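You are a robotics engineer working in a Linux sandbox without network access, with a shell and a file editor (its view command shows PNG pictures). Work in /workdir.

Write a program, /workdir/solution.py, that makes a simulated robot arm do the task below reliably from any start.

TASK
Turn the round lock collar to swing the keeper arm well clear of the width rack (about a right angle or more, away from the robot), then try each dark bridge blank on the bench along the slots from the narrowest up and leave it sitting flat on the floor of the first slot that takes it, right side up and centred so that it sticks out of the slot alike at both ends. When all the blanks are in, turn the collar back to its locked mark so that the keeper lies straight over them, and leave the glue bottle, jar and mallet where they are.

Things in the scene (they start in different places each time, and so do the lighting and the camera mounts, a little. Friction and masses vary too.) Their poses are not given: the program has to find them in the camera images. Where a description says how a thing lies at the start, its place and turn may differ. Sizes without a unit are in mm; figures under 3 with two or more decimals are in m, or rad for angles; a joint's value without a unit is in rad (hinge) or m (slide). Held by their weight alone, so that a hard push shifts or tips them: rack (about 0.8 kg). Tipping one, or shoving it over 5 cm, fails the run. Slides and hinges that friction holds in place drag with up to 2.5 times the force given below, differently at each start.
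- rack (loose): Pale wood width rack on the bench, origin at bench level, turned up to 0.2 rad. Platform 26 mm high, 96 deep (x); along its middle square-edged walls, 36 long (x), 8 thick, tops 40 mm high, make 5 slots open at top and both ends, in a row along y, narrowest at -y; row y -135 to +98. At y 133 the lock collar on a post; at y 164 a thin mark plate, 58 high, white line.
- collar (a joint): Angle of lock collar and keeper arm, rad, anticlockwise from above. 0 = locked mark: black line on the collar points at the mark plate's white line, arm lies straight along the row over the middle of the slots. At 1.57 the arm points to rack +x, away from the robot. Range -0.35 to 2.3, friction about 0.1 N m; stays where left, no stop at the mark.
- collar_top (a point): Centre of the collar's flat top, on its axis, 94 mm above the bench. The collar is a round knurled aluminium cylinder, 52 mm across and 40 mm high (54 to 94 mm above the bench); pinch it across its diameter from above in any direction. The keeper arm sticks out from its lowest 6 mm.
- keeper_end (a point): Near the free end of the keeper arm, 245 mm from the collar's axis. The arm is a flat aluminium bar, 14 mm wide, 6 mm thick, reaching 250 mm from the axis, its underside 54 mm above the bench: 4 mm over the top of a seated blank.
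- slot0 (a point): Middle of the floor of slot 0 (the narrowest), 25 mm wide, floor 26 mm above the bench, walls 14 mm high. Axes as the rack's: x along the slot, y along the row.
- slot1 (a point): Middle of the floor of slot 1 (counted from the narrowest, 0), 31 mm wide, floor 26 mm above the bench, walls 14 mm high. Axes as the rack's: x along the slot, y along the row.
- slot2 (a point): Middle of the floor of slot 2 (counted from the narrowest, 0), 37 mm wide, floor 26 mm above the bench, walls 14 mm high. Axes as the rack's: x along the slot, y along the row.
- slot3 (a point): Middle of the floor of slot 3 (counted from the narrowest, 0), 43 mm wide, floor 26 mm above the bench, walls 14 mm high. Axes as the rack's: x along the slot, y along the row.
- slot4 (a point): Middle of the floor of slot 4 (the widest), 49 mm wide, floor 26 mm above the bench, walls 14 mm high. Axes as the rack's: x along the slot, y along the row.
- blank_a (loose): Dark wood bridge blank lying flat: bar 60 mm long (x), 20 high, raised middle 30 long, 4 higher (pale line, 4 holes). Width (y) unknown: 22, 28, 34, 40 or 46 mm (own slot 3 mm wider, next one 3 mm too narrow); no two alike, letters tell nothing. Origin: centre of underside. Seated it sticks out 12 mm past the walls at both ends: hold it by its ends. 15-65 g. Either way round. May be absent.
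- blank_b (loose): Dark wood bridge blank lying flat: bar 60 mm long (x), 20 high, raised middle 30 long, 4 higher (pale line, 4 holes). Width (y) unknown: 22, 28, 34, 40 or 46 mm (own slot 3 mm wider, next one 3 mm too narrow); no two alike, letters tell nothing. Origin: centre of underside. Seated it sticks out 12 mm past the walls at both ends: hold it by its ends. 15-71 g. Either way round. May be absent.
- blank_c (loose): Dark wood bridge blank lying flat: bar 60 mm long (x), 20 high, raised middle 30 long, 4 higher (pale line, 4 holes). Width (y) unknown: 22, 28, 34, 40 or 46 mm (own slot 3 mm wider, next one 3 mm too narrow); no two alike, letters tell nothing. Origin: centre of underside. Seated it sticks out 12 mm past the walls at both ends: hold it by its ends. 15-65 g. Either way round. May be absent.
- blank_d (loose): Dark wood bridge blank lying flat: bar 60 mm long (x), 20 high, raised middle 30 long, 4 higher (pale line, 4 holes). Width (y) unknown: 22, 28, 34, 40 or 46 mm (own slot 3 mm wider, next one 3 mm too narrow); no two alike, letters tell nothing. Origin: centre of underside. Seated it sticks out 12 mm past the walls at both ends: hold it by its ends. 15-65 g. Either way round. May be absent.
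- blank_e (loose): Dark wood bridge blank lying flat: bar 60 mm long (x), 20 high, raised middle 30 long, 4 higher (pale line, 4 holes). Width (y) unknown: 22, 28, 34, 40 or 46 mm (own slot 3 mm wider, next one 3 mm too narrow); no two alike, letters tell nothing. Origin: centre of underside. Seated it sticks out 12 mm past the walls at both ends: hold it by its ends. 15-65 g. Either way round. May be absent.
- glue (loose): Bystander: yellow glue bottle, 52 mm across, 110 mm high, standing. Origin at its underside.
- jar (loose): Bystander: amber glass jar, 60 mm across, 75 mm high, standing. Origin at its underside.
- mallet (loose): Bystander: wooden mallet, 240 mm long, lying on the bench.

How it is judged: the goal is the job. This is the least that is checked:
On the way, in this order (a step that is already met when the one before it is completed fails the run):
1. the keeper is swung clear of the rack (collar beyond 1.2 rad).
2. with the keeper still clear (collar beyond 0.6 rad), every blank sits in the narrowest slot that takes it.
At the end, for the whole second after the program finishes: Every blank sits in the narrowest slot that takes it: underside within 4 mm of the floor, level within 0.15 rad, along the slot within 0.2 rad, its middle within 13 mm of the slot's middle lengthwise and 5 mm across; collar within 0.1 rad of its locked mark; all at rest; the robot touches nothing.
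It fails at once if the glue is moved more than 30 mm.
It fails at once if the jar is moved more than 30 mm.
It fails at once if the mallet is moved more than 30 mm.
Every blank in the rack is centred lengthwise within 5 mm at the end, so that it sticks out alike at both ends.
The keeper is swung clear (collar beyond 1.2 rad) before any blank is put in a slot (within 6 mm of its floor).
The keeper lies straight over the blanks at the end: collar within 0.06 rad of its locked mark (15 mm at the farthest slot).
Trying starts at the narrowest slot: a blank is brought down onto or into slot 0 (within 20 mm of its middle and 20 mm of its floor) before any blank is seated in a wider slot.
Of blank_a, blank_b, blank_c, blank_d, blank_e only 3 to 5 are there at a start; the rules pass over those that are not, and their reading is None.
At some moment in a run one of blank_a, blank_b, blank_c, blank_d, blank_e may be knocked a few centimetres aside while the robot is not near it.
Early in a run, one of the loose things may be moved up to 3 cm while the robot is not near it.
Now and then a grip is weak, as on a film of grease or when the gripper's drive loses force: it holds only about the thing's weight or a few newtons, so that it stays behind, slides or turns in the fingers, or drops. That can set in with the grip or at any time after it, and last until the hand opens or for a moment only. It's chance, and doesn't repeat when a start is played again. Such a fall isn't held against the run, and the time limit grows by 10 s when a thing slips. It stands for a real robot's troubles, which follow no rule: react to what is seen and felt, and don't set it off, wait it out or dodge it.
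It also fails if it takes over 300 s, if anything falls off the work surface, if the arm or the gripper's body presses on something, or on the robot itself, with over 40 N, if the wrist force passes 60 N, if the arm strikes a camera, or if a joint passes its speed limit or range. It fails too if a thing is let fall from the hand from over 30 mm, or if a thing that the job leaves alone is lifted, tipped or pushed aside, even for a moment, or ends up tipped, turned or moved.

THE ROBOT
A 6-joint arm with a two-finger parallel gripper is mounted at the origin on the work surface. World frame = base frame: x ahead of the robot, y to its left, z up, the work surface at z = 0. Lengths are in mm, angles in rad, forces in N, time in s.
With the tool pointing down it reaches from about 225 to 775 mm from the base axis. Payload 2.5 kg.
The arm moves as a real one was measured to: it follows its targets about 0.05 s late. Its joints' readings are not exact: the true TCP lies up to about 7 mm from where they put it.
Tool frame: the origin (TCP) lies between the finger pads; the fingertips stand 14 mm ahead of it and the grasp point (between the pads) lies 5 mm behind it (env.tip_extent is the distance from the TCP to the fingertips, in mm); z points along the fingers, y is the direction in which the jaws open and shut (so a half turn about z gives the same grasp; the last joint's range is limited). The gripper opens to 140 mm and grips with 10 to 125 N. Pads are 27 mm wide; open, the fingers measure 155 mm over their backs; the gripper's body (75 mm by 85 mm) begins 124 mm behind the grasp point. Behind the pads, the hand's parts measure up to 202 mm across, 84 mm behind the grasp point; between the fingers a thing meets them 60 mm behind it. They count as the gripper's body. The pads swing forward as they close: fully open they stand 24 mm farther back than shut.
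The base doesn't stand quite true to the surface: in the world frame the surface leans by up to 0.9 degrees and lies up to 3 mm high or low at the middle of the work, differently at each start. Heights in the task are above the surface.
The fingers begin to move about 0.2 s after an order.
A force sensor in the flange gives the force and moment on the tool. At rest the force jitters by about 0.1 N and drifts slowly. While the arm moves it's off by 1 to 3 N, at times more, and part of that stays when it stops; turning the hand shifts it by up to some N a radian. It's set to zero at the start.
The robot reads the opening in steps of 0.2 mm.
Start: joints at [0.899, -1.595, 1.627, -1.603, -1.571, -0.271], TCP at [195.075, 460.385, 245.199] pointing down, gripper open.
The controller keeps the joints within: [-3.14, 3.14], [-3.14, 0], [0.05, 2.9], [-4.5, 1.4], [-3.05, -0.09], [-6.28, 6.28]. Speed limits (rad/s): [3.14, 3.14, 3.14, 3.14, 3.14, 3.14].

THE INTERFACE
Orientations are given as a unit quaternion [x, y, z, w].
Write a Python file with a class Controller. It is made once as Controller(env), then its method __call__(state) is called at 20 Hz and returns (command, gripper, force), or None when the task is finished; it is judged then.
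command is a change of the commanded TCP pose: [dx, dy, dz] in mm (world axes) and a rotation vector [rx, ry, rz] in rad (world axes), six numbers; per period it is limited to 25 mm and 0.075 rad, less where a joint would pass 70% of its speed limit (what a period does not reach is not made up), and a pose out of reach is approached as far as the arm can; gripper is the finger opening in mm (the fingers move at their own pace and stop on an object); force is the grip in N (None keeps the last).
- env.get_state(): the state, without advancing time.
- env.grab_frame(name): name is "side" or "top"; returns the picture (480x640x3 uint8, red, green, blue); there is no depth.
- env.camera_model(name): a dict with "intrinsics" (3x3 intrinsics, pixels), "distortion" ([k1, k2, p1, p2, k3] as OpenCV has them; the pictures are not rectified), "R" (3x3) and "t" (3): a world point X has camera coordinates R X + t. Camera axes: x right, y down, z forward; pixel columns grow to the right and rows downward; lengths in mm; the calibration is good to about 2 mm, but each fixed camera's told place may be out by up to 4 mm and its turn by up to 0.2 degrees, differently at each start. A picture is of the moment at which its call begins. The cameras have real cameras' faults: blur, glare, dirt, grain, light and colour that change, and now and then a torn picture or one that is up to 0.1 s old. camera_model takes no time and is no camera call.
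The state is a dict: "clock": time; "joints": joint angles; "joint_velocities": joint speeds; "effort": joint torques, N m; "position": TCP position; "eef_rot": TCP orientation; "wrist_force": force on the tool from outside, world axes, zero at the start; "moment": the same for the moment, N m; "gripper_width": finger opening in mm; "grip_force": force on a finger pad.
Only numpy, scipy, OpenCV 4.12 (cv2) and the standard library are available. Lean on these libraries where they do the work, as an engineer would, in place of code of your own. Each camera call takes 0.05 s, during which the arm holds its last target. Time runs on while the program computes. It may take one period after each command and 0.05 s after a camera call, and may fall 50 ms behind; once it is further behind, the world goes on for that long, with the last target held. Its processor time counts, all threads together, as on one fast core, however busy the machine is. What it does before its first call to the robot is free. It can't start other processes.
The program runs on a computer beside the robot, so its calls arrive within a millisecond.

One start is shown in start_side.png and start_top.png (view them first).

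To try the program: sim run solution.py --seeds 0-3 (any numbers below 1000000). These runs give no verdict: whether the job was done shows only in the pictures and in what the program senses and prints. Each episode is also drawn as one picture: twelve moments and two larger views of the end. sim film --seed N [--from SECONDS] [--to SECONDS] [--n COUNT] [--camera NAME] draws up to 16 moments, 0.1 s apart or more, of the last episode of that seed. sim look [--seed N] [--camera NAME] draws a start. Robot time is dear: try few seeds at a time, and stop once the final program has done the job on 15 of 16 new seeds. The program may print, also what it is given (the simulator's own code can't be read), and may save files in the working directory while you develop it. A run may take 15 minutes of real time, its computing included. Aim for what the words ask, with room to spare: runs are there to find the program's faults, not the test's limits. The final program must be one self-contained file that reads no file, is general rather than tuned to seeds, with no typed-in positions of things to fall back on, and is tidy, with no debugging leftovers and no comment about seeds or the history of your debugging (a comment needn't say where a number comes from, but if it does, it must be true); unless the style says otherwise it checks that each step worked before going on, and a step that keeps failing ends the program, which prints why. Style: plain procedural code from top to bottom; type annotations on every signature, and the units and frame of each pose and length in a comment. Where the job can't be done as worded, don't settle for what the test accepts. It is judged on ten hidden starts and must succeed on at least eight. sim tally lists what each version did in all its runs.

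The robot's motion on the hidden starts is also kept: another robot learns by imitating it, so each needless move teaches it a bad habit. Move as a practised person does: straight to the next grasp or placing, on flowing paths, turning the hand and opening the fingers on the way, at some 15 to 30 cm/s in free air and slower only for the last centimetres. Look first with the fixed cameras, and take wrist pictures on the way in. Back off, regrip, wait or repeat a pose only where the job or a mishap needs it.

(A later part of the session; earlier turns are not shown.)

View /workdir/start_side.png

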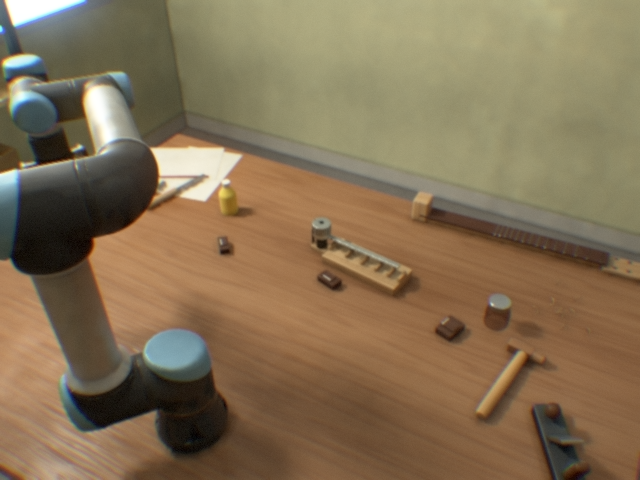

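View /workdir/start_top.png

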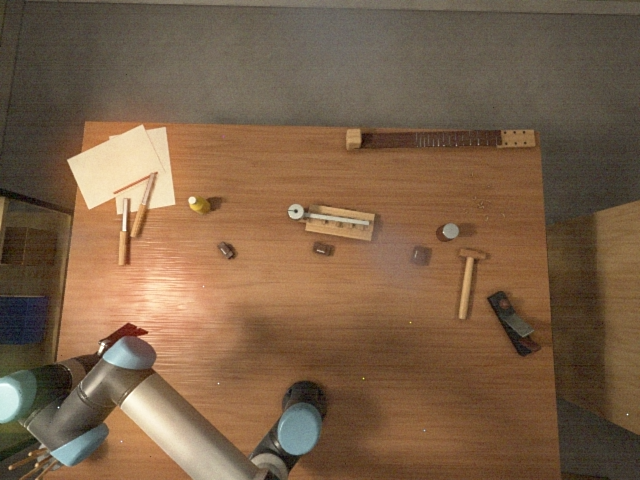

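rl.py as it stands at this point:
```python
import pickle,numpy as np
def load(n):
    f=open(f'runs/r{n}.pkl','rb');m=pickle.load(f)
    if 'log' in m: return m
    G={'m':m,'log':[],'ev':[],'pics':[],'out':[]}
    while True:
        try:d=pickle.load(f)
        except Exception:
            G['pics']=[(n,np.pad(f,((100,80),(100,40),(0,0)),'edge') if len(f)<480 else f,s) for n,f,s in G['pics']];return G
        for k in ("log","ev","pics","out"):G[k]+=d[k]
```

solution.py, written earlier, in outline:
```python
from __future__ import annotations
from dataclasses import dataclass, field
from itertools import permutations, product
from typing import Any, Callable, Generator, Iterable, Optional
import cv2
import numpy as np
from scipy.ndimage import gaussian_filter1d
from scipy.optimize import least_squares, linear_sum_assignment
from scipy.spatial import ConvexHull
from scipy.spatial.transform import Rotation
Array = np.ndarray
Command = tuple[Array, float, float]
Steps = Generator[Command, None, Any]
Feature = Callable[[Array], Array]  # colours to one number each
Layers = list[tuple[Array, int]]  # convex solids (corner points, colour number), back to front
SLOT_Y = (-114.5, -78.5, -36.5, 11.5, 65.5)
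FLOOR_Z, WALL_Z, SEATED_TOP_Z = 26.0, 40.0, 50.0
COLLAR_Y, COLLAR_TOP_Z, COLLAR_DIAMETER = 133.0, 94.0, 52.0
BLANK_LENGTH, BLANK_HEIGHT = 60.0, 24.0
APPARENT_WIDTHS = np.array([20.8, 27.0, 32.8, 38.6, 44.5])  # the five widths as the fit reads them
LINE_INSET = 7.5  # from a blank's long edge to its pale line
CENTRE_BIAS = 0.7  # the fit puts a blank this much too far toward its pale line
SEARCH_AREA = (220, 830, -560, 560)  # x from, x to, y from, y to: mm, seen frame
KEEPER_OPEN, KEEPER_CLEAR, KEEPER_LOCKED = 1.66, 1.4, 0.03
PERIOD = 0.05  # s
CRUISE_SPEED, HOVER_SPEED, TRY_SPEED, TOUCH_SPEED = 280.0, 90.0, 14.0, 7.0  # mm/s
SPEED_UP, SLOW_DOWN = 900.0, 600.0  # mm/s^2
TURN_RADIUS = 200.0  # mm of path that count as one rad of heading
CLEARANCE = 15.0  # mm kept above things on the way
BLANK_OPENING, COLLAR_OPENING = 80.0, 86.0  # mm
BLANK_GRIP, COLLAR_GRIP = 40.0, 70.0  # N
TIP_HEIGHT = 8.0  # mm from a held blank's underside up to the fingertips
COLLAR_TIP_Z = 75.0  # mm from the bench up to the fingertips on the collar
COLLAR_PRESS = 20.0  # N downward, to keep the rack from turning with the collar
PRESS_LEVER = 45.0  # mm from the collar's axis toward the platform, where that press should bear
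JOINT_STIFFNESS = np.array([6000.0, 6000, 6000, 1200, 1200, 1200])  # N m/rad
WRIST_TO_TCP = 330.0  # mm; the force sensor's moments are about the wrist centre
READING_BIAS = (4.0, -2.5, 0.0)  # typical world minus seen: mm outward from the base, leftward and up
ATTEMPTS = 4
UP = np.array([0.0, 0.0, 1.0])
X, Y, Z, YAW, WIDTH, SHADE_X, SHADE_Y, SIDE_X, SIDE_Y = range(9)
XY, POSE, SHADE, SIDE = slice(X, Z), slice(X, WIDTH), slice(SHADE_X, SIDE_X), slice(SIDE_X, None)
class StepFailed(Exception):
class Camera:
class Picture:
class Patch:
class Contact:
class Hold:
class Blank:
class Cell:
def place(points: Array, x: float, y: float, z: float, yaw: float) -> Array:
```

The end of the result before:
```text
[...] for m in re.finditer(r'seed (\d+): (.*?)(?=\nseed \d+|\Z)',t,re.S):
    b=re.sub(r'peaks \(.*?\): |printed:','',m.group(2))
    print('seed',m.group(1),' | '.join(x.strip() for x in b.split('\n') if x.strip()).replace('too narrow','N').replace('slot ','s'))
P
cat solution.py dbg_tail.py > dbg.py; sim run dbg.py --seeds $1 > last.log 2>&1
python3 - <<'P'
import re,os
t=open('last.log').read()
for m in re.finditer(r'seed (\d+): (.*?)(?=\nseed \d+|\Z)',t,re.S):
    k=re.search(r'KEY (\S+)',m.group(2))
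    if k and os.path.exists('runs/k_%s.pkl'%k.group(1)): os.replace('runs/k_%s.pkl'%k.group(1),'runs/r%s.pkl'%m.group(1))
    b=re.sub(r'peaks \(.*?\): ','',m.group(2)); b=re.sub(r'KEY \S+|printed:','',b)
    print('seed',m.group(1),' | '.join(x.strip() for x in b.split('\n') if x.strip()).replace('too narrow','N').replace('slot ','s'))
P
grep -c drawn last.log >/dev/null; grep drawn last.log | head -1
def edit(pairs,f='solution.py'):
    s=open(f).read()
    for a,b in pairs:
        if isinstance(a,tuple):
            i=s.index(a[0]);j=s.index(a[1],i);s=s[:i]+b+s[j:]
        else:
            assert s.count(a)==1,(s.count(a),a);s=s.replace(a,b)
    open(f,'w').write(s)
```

```bash
cd /workdir && cat dbg_tail.py; cat o17.py; cat sm.py; ls runs | wc -l
```

```text

# ---- development logging
import pickle as _pk, time as _tm
np.set_printoptions(precision=2,suppress=True,linewidth=200)
_G={'log':[],'ev':[],'pics':[],'out':[]}
_print=print
def print(*a):
    t='%.1f '%_G['cell'].state['clock']+' '.join(str(x) for x in a); _G['out'].append(t); _print(t)
def _ev(*a): _G['ev'].append((_G['cell'].state['clock'],*a))
def _wrap(name,after):
    f=globals()[name]
    import inspect
    if inspect.isgeneratorfunction(f):
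        def g(*a,**k):
            _ev('in',name); r=yield from f(*a,**k); after(r,*a); return r
    else:
        def g(*a,**k):
            r=f(*a,**k); after(r,*a); return r
    globals()[name]=g
_wrap('servo_load',lambda r,c:_ev('load',r+np.r_[0,0,0,np.cross(.33*UP,r[:3])],c.target.copy(),c.state['moment'][2]))
_wrap('pinch_collar',lambda r,c:_ev('pinch',r,c.target.copy(),on_rack(c.rack,0,133)))
_wrap('turn_collar',lambda r,c,g:_ev('turned',c.target.copy(),c.offset.copy(),c.rack.copy()))
_wrap('measure_rack',lambda r,c,t:_ev('refit',r,c.rack.copy()))
_wrap('measure_collar',lambda r,c,t:_ev('collar',r,c.collar))
_wrap('follow_rack',lambda r,c:_ev('frack',r,0))
_wrap('looks_unchanged',lambda r,c,b,*a:_ev('fblank','there' if r else 'changed',b.look.copy()))
_wrap('creep_down',lambda r,c,*a:_ev('creep',None if r is None else (r.height,r.load,r.firm),c.target.copy(),in_rack_frame(c.rack,2*c.target[:2]-to_world(c,c.target)),c.bench.copy(),None if r is None else contact_side(c,r.load)))
_wrap('seating_error',lambda r,c,t,b:_ev('seat',b,r))
_wrap('pick_up',lambda r,c,b,*a:_ev('pick',r,b.look.copy(),b.odds.copy(),c.target.copy()))
_wrap('try_slot',lambda r,c,b,s,p:_ev('try',r,s,b.look.copy(),p.picked.copy(),c.target.copy(),in_rack_frame(c.rack,2*c.target[:2]-to_world(c,c.target)),c.rack.copy(),c.offset.copy()))
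_wrap('spot_keeper',lambda r,p,a:_ev('keeper',p.camera.name,r))
_wrap('find_on_rack',lambda r,c,t,b:_ev('onrack',r,b.look.copy(),in_rack_frame(c.rack,b.look)))
_wrap('travel',lambda *a:None)
class _Env:
    def __init__(s,e): s.e=e; s.tip_extent=e.tip_extent; s.camera_model=e.camera_model
    def grab_frame(s,n):
        f=s.e.grab_frame(n); _G['pics'].append((n,cv2.imencode('.png',f[100:400,100:600],[cv2.IMWRITE_PNG_COMPRESSION,0])[1] if 0 else f[100:400,100:600].copy(),_G['cell'].state)); return f
_Base=Controller
class Controller(_Base):
    def __init__(s,env):
        super().__init__(_Env(env)); _G['cell']=s.cell; s.env=env; s.f=None
    def __call__(s,st):
        if s.f is None:
            m={n:s.env.camera_model(n) for n in('top','side')}
            key='%.3f_%.1f'%(abs(m['top']['t'][0]),m['side']['t'][1]); _print('KEY',key)
            s.f=open('runs/k_%s.pkl'%key,'wb'); _pk.dump(m,s.f)
        try:
            r=super().__call__(st)
        finally:
            _G['log'].append((st,s.cell.target.copy(),s.cell.opening))
            _pk.dump({k:v for k,v in _G.items() if k!='cell'},s.f); s.f.flush()
            for k in('log','ev','pics','out'): _G[k]=[]
        return r
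import glob,time,numpy as np,solution as S
from solution import *
from rl import load
np.set_printoptions(precision=1,suppress=True,linewidth=220);W=[];T=[]
for fn in sorted(glob.glob('runs/r*.pkl')):
    G=load(fn[6:-4]);c=Cell(None);c.cameras={n:make_camera(n,G['m'][n]) for n in('top','side')}
    def PP(n):
        T=[p for p in G['pics'] if p[0]==n][:3]
        return Picture(c.cameras[n],np.median([f[1]*(100/f[1].mean()) for f in T],0).astype(np.float32),unhidden(c.cameras[n],T[0][2]))
    top,side=PP('top'),PP('side');t0=time.process_time();find_rack(c,top);find_bystanders(c,top);L=bench_lines(c,top);find_shade_and_shift(c,top,side,L[:3]);c.blanks=B=find_bench_blanks(c,top,side,L);T.append(time.process_time()-t0)
    truth=[(e[4][:2],e[3]) for e in G['ev'] if e[1]=='try' and e[2]=='seated' and e[4][2]==0]
    if len(B)!=int(G['out'][0][4]): print(fn,len(B),G['out'][0],[b.look[:5] for b in B])
    for b in B:
        if not fingers_fit(c,b,b.look[3],80): print(fn,'tight',b.look[:5],fingers_fit(c,b,b.look[3],72))
        w=[(s,b.look[4]-APPARENT_WIDTHS[s]) for p,s in truth if np.linalg.norm(p-b.look[:2])<12][:1];W+=w
        if w and abs(w[0][1])>3: print(fn,w,b.look,[e[4][:5] for e in G["ev"] if e[1]=="try" and e[2]=="seated" and e[3]==w[0][0]])
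W=np.array(W);print([np.array((W[W[:,0]==k,1].mean(),W[W[:,0]==k,1].std())) for k in range(5)],np.sort(W[:,1])[[0,1,2,-3,-2,-1]],np.mean(T))
import sys,numpy as np
from rl import load
np.set_printoptions(precision=1,suppress=True,linewidth=220)
for n in sys.argv[1:]:
    G=load(n);print('seed',n);cur=[];ref=[e[3] for e in G['ev'] if e[1]=='refit']
    T=[e for e in G['ev'] if e[1]=='turned'];P=[e for e in G['ev'] if e[1]=='pinch']
    L=np.array([e[2] for e in G['ev'] if e[1]=='load'][5:])
    print('  off',T[0][3],'tilt',T[0][2][4:]*1000,'rack moved',(ref[1]-ref[0])[[0,1,3]]*(1,1,1000),(ref[-1]-ref[-2])[[0,1,3]]*(1,1,1000),'load',L.mean(0)[:5],L.std(0)[:5],'seat',[None if e[3] is None else round(float(e[3]),1) for e in G['ev'] if e[1]=='seat'][-5:],'vis',[int(e[2]) for e in G['ev'] if e[1]=='refit'][1:])
    for e in G['ev']:
        if e[1]=='creep' and e[2] is not None: cur.append('%.1f/%.1f/%+.0f'%(e[4][1]-min((-114.5,-78.5,-36.5,11.5,65.5),key=lambda y:abs(y-e[4][1])),e[2][0]-pz-(e[5]@[0,*(e[3][:2]-pp)]) if 'pz' in dir() else 0,e[6]))
        if e[1]=='pick': cur=[];pz=e[5][2];pp=e[5][:2]
        if e[1]=='try': print('   ',e[3],e[2][:4],e[5][:2].round(),'%.2f'%e[5][3],'w%.1f'%e[4][4],' '.join(cur));cur=[]
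49
```

```bash
cd /workdir && export OMP_NUM_THREADS=1 OPENBLAS_NUM_THREADS=1 && cat > o18.py <<'E'
import glob,pickle,numpy as np,solution as S
from solution import *
from rl import load
D={}
for fn in sorted(glob.glob('runs/r*.pkl')):
    G=load(fn[6:-4]);c=Cell(None);c.cameras={n:make_camera(n,G['m'][n]) for n in('top','side')}
    def PP(n):
        T=[p for p in G['pics'] if p[0]==n][:3]
        return Picture(c.cameras[n],np.median([f[1]*(100/f[1].mean()) for f in T],0).astype(np.float32),unhidden(c.cameras[n],T[0][2]))
    top,side=PP('top'),PP('side');find_rack(c,top);find_bystanders(c,top);L=bench_lines(c,top);find_shade_and_shift(c,top,side,L[:3]);B=find_bench_blanks(c,top,side,L)
    mis=[]
    for b in B:
        p=blank_patch(side,b.look,4,rack_solids(c,side.camera));mis.append((misfit(p,b.look) if p.share>.3 else 1,p.share))
    pairs=[];pk=None;last=None
    for e in G['ev']:
        if e[1]=='pick': pk=e
        if e[1]=='creep': last=e
        if e[1]=='try' and e[2]=='seated' and e[4][2]==0 and last[2] and last[2][2]:
            pairs.append((e[5][:2],last[3][:2],last[2][0]-e[5][2]-26))
    D[fn]=dict(looks=[b.look for b in B],mis=mis,cams={n:k.centre for n,k in c.cameras.items()},pairs=pairs,bench=last[5],rack=c.rack)
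pickle.dump(D,open('o18.pkl','wb'))
E
python3 o18.py && cat > o19.py <<'E'
import pickle,numpy as np
np.set_printoptions(precision=1,suppress=True,linewidth=220)
D=pickle.load(open('o18.pkl','rb'))
for k,d in D.items():
    L=np.array(d['looks']);ms=np.median(L[:,7:],0);r=[];a=[]
    for l in L:
        s,t=((l[:2]-d['cams'][n][:2])/d['cams'][n][2] for n in('side','top'));u=s-t
        r.append((l[7:]-ms)@u/(u@u));a.append(np.cross(u/np.linalg.norm(u),l[7:]-ms))
    pred=(L[:,:2]-L[:,:2].mean(0))@d['bench'][1:]
    print(k[5:-4],'rise',np.array(r),'res',np.array(r)-pred-np.median(np.array(r)-pred),'ac',np.array(a),'mis',np.array(d['mis'])[:,0]*100,'tilt',d['bench'][1:]*1000)
E
python3 o19.py 2>/dev/null
```

```text
r105 rise [-0.4  1.2  0.2 -0.3] res [-0.3  1.4  0.3 -0.3] ac [ 0.2  0.4 -0.1 -0.1] mis [13.   3.1  5.7  2.9] tilt [-1.1 -0.4]
r106 rise [-2.   0.1  0.3 -0.1  0.7] res [-0.7 -0.3  0.   0.2  0. ] ac [-0.1  0.2 -0.2 -0.   0.2] mis [4.1 4.1 4.5 4.6 3.1] tilt [9.5 1. ]
r109 rise [ 1.7  0.3 -4.9  0.2 -4. ] res [-0.8 -1.3  0.6  0.3  0. ] ac [ 1.1  0.5  0.6 -0.1  0.3] mis [7.2 4.9 5.6 5.  2.9] tilt [  6.8 -10.7]
r11 rise [-0.4  0.2  0.5 -1.5 -1.2] res [-1.5  0.4  0.  -0.3  0.8] ac [-1.3  0.4 -0.3  0.1  1. ] mis [5.2 3.6 4.9 3.6 4.1] tilt [ 8.4 -4.3]
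r112 rise [ 0.1 -0.   1.1 -0.  -4.4] res [-0.3  0.  -0.2  1.6  0.6] ac [ 0.1 -0.   1.4  0.   0.9] mis [12.9  4.8  8.6  5.3  7. ] tilt [ 9.9 -8.6]
r12 rise [ 4.3 -4.4  1.3 -1.1] res [ 0.8 -2.7  1.4 -0.8] ac [-1.5 -0.7  0.5 -0.3] mis [ 4.5  5.  15.9 14.6] tilt [10.6 -7.8]
r16 rise [ 3.7  0.  -3.4 -1.6  0.4] res [ 2.5  0.  -2.2 -1.1  0. ] ac [-2.   0.   3.2  0.3 -0.9] mis [4.2 7.  5.8 5.6 4.8] tilt [ 1.7 -3.4]
r17 rise [-1.7  1.6 -3.1  3.6] res [-0.6  0.4 -0.4  1. ] ac [ 0.1 -0.2 -1.8  0. ] mis [ 3.9  4.4 11.1  4.4] tilt [4.4 8.6]
r18 rise [ 0.1 -0.4  1.5 -2.5  0.5] res [ 0.7 -0.2  1.2 -1.2  0. ] ac [ 0.2 -0.7  0.7  1.5 -0.2] mis [ 2.6 10.4  3.4  4.4 18. ] tilt [15.4  2.2]
r19 rise [-1.4 -1.2  1.2  6. ] res [-0.3 -0.7  0.3  1.6] ac [-0.9 -0.5  0.5  0.9] mis [4.2 4.1 3.4 2.1] tilt [10.  7.]
r20 rise [ 4.5  0.  -4.  -1.3  2.4] res [ 0.5 -0.4 -1.2  0.   0.5] ac [ 0.5  0.  -0.9 -0.8 -0.2] mis [4.9 3.6 4.1 4.3 4. ] tilt [ 10.8 -10.1]
r203 rise [-0.   0.4  0. ] res [ 0.   1.3 -0.2] ac [ 0.1 -0.8  0. ] mis [5.3 4.  4.6] tilt [ 4.9 -3. ]
r21 rise [ 1.3  0.  -2.1] res [ 1.6  0.  -0.6] ac [-0.6  0.  -2.2] mis [3.2 6.4 2.2] tilt [-2.7 -4.5]
r22 rise [-0.9  0.  -0.6  2.6  3.7] res [-0.8 -0.7  0.   1.1  1.4] ac [ 0.3  0.  -0.6 -1.4 -1.5] mis [5.6 6.2 5.9 3.8 5.2] tilt [-1.1 -5.2]
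r23 rise [ 2.6 -1.4  0.6  0.2 -6.4] res [ 1.5 -0.   0.8  0.  -2.3] ac [ 0.3 -0.1 -0.3  0.4  0.5] mis [4.  3.2 3.5 4.8 3.1] tilt [ 7.7 -9.6]
r24 rise [ 0.2 -2.4  2.3 -0.8  0. ] res [ 0.4  0.4  0.  -0.1 -0.9] ac [ 0.1 -0.4 -0.  -0.2  0. ] mis [5.3 4.5 2.9 3.5 3.6] tilt [11.8 10.1]
r25 rise [  0.    1.5 -15.6] res [ 2.5  0.  -6.3] ac [ 0. -0. -1.] mis [3.4 3.9 7.7] tilt [ -3.4 -21.8]
r26 rise [-0.3  0.3  2.8 -0.6] res [ 0.  -0.5  0.9 -0. ] ac [ 0.2 -0.2 -0.7 -0.3] mis [2.8 3.  4.2 3.1] tilt [ 3. -4.]
r27 rise [-2.6  0.   1.8] res [-0.1  0.   1.1] ac [ 1.3  0.  -0.6] mis [5.  3.6 4.8] tilt [12.9  5.7]
r28 rise [-0.9 -0.1 -0.1  0.3 -0.1] res [ 0.4 -0.2  0.1  0.  -0.2] ac [ 1.1 -0.5  0.1  0.5 -0.9] mis [7.2 3.4 4.2 5.4 5.2] tilt [11.8  0.8]
r29 rise [ 2.8 -1.5  0. ] res [ 0.6 -0.4  0. ] ac [ 0.8 -0.7  0. ] mis [6.9 4.4 4.1] tilt [ 0.1 -9.1]
r30 rise [-3.9  0.8  1.6 -0.4] res [ 0.1  1.1 -1.3 -0.1] ac [ 1.8  0.7 -0.6 -0. ] mis [4.  4.4 6.  4.1] tilt [12.4 -9.3]
r31 rise [-0.6  1.4  0.3  0.7 -0.8] res [-0.1  1.2 -0.5  1.1  0. ] ac [ 0.4  1.4  0.5 -0.9  0.5] mis [4.5 3.7 4.5 3.6 5.9] tilt [13.2  1.1]
r32 rise [-1.   0.   0.9] res [-0.2  0.   0. ] ac [0.3 0.  0.4] mis [5.5 3.8 2.7] tilt [8.4 0.8]
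r33 rise [ 0.9  2.9 -3.  -0.9] res [ 0.5  2.  -1.7 -0.5] ac [ 0.6  0.5 -2.1 -0.6] mis [5.2 7.5 4.5 3.5] tilt [-0.8 -3.1]
r34 rise [-0.7 -0.  -0.9  0.1  3.4] res [ 0.1  0.  -0.5 -0.4  2.1] ac [ 0.9 -0.   0.5 -1.2 -1.4] mis [4.5 5.7 4.3 5.3 3.6] tilt [1.2 3.1]
r35 rise [ 0.  -0.5  0.7] res [-0.1  0.   0.2] ac [ 0.   1.9 -1.2] mis [4.4 2.9 4.2] tilt [-0.1  2.7]
r36 rise [ 0.2 -0.9  0.2] res [ 0.  -0.6  0.6] ac [-0.6  0.5  0.4] mis [4.3 4.2 6.7] tilt [-2.9 -1.9]
r37 rise [ 2.5  0.  -4.9] res [ 0.9  0.  -1.3] ac [ 0.   0.  -0.4] mis [9.1 5.3 8.9] tilt [ -1.4 -11. ]
r38 rise [-1.8  0.9 -0.4] res [ 0.   0.1 -2. ] ac [ 1.2 -0.6 -0.7] mis [4.  3.5 7.9] tilt [ 11.3 -11.6]
r39 rise [-0.2  2.8 -0.4] res [ 0.  -0.   0.4] ac [ 0.1 -1.6 -0.7] mis [5.3 3.9 3.6] tilt [10.9  9.7]
r40 rise [-0.5  0.9  0.1] res [-0.5  1.9  0. ] ac [-0.8  2.4 -0.1] mis [5.4 4.7 4.8] tilt [-6.2 -2. ]
r41 rise [ 4.1  1.9 -6.5 -1.9] res [ 0.3  0.6 -1.9 -0.3] ac [-1.   0.2 -0.5 -0.1] mis [3.5 3.6 3.  3.9] tilt [  8.  -12.7]
r42 rise [-4.3 -0.5  0.   0.7  0.9] res [ 0.  -2.6  1.4 -0.1  1.2] ac [-0.7 -0.3 -0.   1.1  0.4] mis [9.8 7.5 6.1 6.8 4.4] tilt [3.2 8.3]
r43 rise [-0.1  1.7 -0.5] res [ 0.  1. -1.] ac [-0.2  1.6  0.3] mis [3.2 4.5 3.1] tilt [ 4.1 -1.3]
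r44 rise [ 0.   1.5 -4. ] res [ 0.   1.6 -0.4] ac [ 0.  -0.1  0.7] mis [3.1 4.5 3.6] tilt [ 10. -13.]
r45 rise [ 0.   0.2 -0.8] res [ 0.   0.4 -0.3] ac [ 0.  -1.8  0.6] mis [4.1 6.7 4.3] tilt [ 0.5 -1.5]
r46 rise [ 0.2  0.4 -4.   2.2 -2.9] res [ 0.   1.3 -0.6  2.3 -0.8] ac [-0.1  0.7 -0.2 -0.4  0.9] mis [ 9.7 14.2  4.9 11.4  4.1] tilt [ 7.4 -9. ]
r47 rise [ 0.7  0.7 -0.8 -0.7] res [ 1.   0.1 -1.3 -0.1] ac [ 0.5  1.5 -0.4 -1.3] mis [ 8.8 10.3  3.   4. ] tilt [11.7  1.2]
r48 rise [ 1.5  1.1 -2.  -1. ] res [-0.2  0.3 -0.5  0.2] ac [-1.1 -0.7  1.4  0.7] mis [6.1 4.4 4.7 6.3] tilt [ 4.7 -7.9]
r49 rise [ 6.5 -0.1 -1.   3.9 -0.1] res [ 0.7 -0.6 -0.5  0.   1.3] ac [ 1.3 -0.2 -0.5  0.3  0.1] mis [3.8 4.9 4.1 3.5 3.8] tilt [ 2.4 12.1]
r50 rise [ 1.7 -3.9 -1.7  0.2 -0.1] res [ 0.  -0.3  0.6  1.  -0.8] ac [ 0.8 -0.4  0.9  0.2 -0.2] mis [5.8 6.2 5.3 3.3 4.7] tilt [-4.5  7.8]
r51 rise [ 5.4 -0.2 -1.9] res [ 2.2  0.  -0. ] ac [-0.1 -0.3  1.3] mis [6.2 4.1 5. ] tilt [ 7.1 -8.6]
r52 rise [-1.8  0.   0.9] res [-1.   0.   0.5] ac [0.7 0.  0.3] mis [7.5 5.4 5.7] tilt [1.9 2.8]
r53 rise [-1.4  0.   0.5 -1.9  0.6] res [-0.6  0.   1.  -0.4  1.6] ac [-0.   0.   0.1 -0.1  0. ] mis [4.9 4.3 3.2 4.8 8.3] tilt [-4.3 -2.8]
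r54 rise [ 1.  -1.1 -0.7  1.8] res [-0.1 -0.5  0.4  0.1] ac [-0.6  0.6  1.2 -2. ] mis [3.9 3.2 6.3 3.8] tilt [-0.8  5. ]
r55 rise [-15.2   7.4   0. ] res [-16.2   8.    0. ] ac [-4.8  0.3  0. ] mis [15.1 28.5 23.7] tilt [-9.9  0.6]
r56 rise [ 1.8  1.7  0.  -0.9 -2.3] res [ 0.9 -0.   0.3  0.  -0.6] ac [-0.4 -0.2  0.  -0.1  0.4] mis [3.5 4.3 4.2 4.7 3.5] tilt [ 0.5 -6.7]
r57 rise [ 0.4 -3.   1.1  0.6] res [ 0.2 -2.4  0.9 -0.2] ac [ 0.2 -3.9 -1.1  1.3] mis [ 4.3  6.   5.3 12.6] tilt [7.1 1.8]
```

```bash
cd /workdir && cat > o20.py <<'E'
import pickle,numpy as np
np.set_printoptions(precision=1,suppress=True,linewidth=220)
D=pickle.load(open('o18.pkl','rb'))
for px,sx,lim,sp in [(0,.008,99,2),(0,.008,7,2),(.004,.008,7,2),(.005,.007,7,2),(.005,.007,7,1.5),(.004,.008,7,1.5)]:
  E=[]
  for k,d in D.items():
    if not d['pairs']: continue
    L=np.array(d['looks']);ms=np.median(L[:,7:],0);r=[]
    for l in L:
        s,t=((l[:2]-d['cams'][n][:2])/d['cams'][n][2] for n in('side','top'));u=s-t
        r.append((l[7:]-ms)@u/(u@u))
    r=np.array(r);ok=np.abs(r)<lim;P=L[ok,:2]-L[ok,:2].mean(0)
    A=np.vstack([P/sp,np.diag([1/sx,1/.008])]);b=np.r_[r[ok]/sp,px/sx,0]
    t=np.linalg.lstsq(A,b,rcond=None)[0]
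    a,b,dz=d['pairs'][0];E.append(dz-t@(b-a))
  E=np.array(E);print(px,sx,lim,sp,'%.2f %.2f'%(E.mean(),E.std()),np.sort(E)[[0,1,2,-3,-2,-1]])
E
python3 o20.py
```

```text
0 0.008 99 2 1.28 1.73 [-2.5 -2.4 -0.9  4.4  5.   5.9]
0 0.008 7 2 1.24 1.75 [-2.5 -2.4 -0.9  4.4  5.   5.9]
0.004 0.008 7 2 0.60 1.79 [-3.5 -3.4 -1.4  3.6  4.   5.2]
0.005 0.007 7 2 0.45 1.81 [-3.7 -3.5 -1.7  3.5  3.9  5.1]
0.005 0.007 7 1.5 0.40 1.69 [-4.  -3.5 -1.8  3.   3.4  4.8]
0.004 0.008 7 1.5 0.54 1.66 [-4.1 -3.2 -1.6  3.1  3.4  4.9]
```

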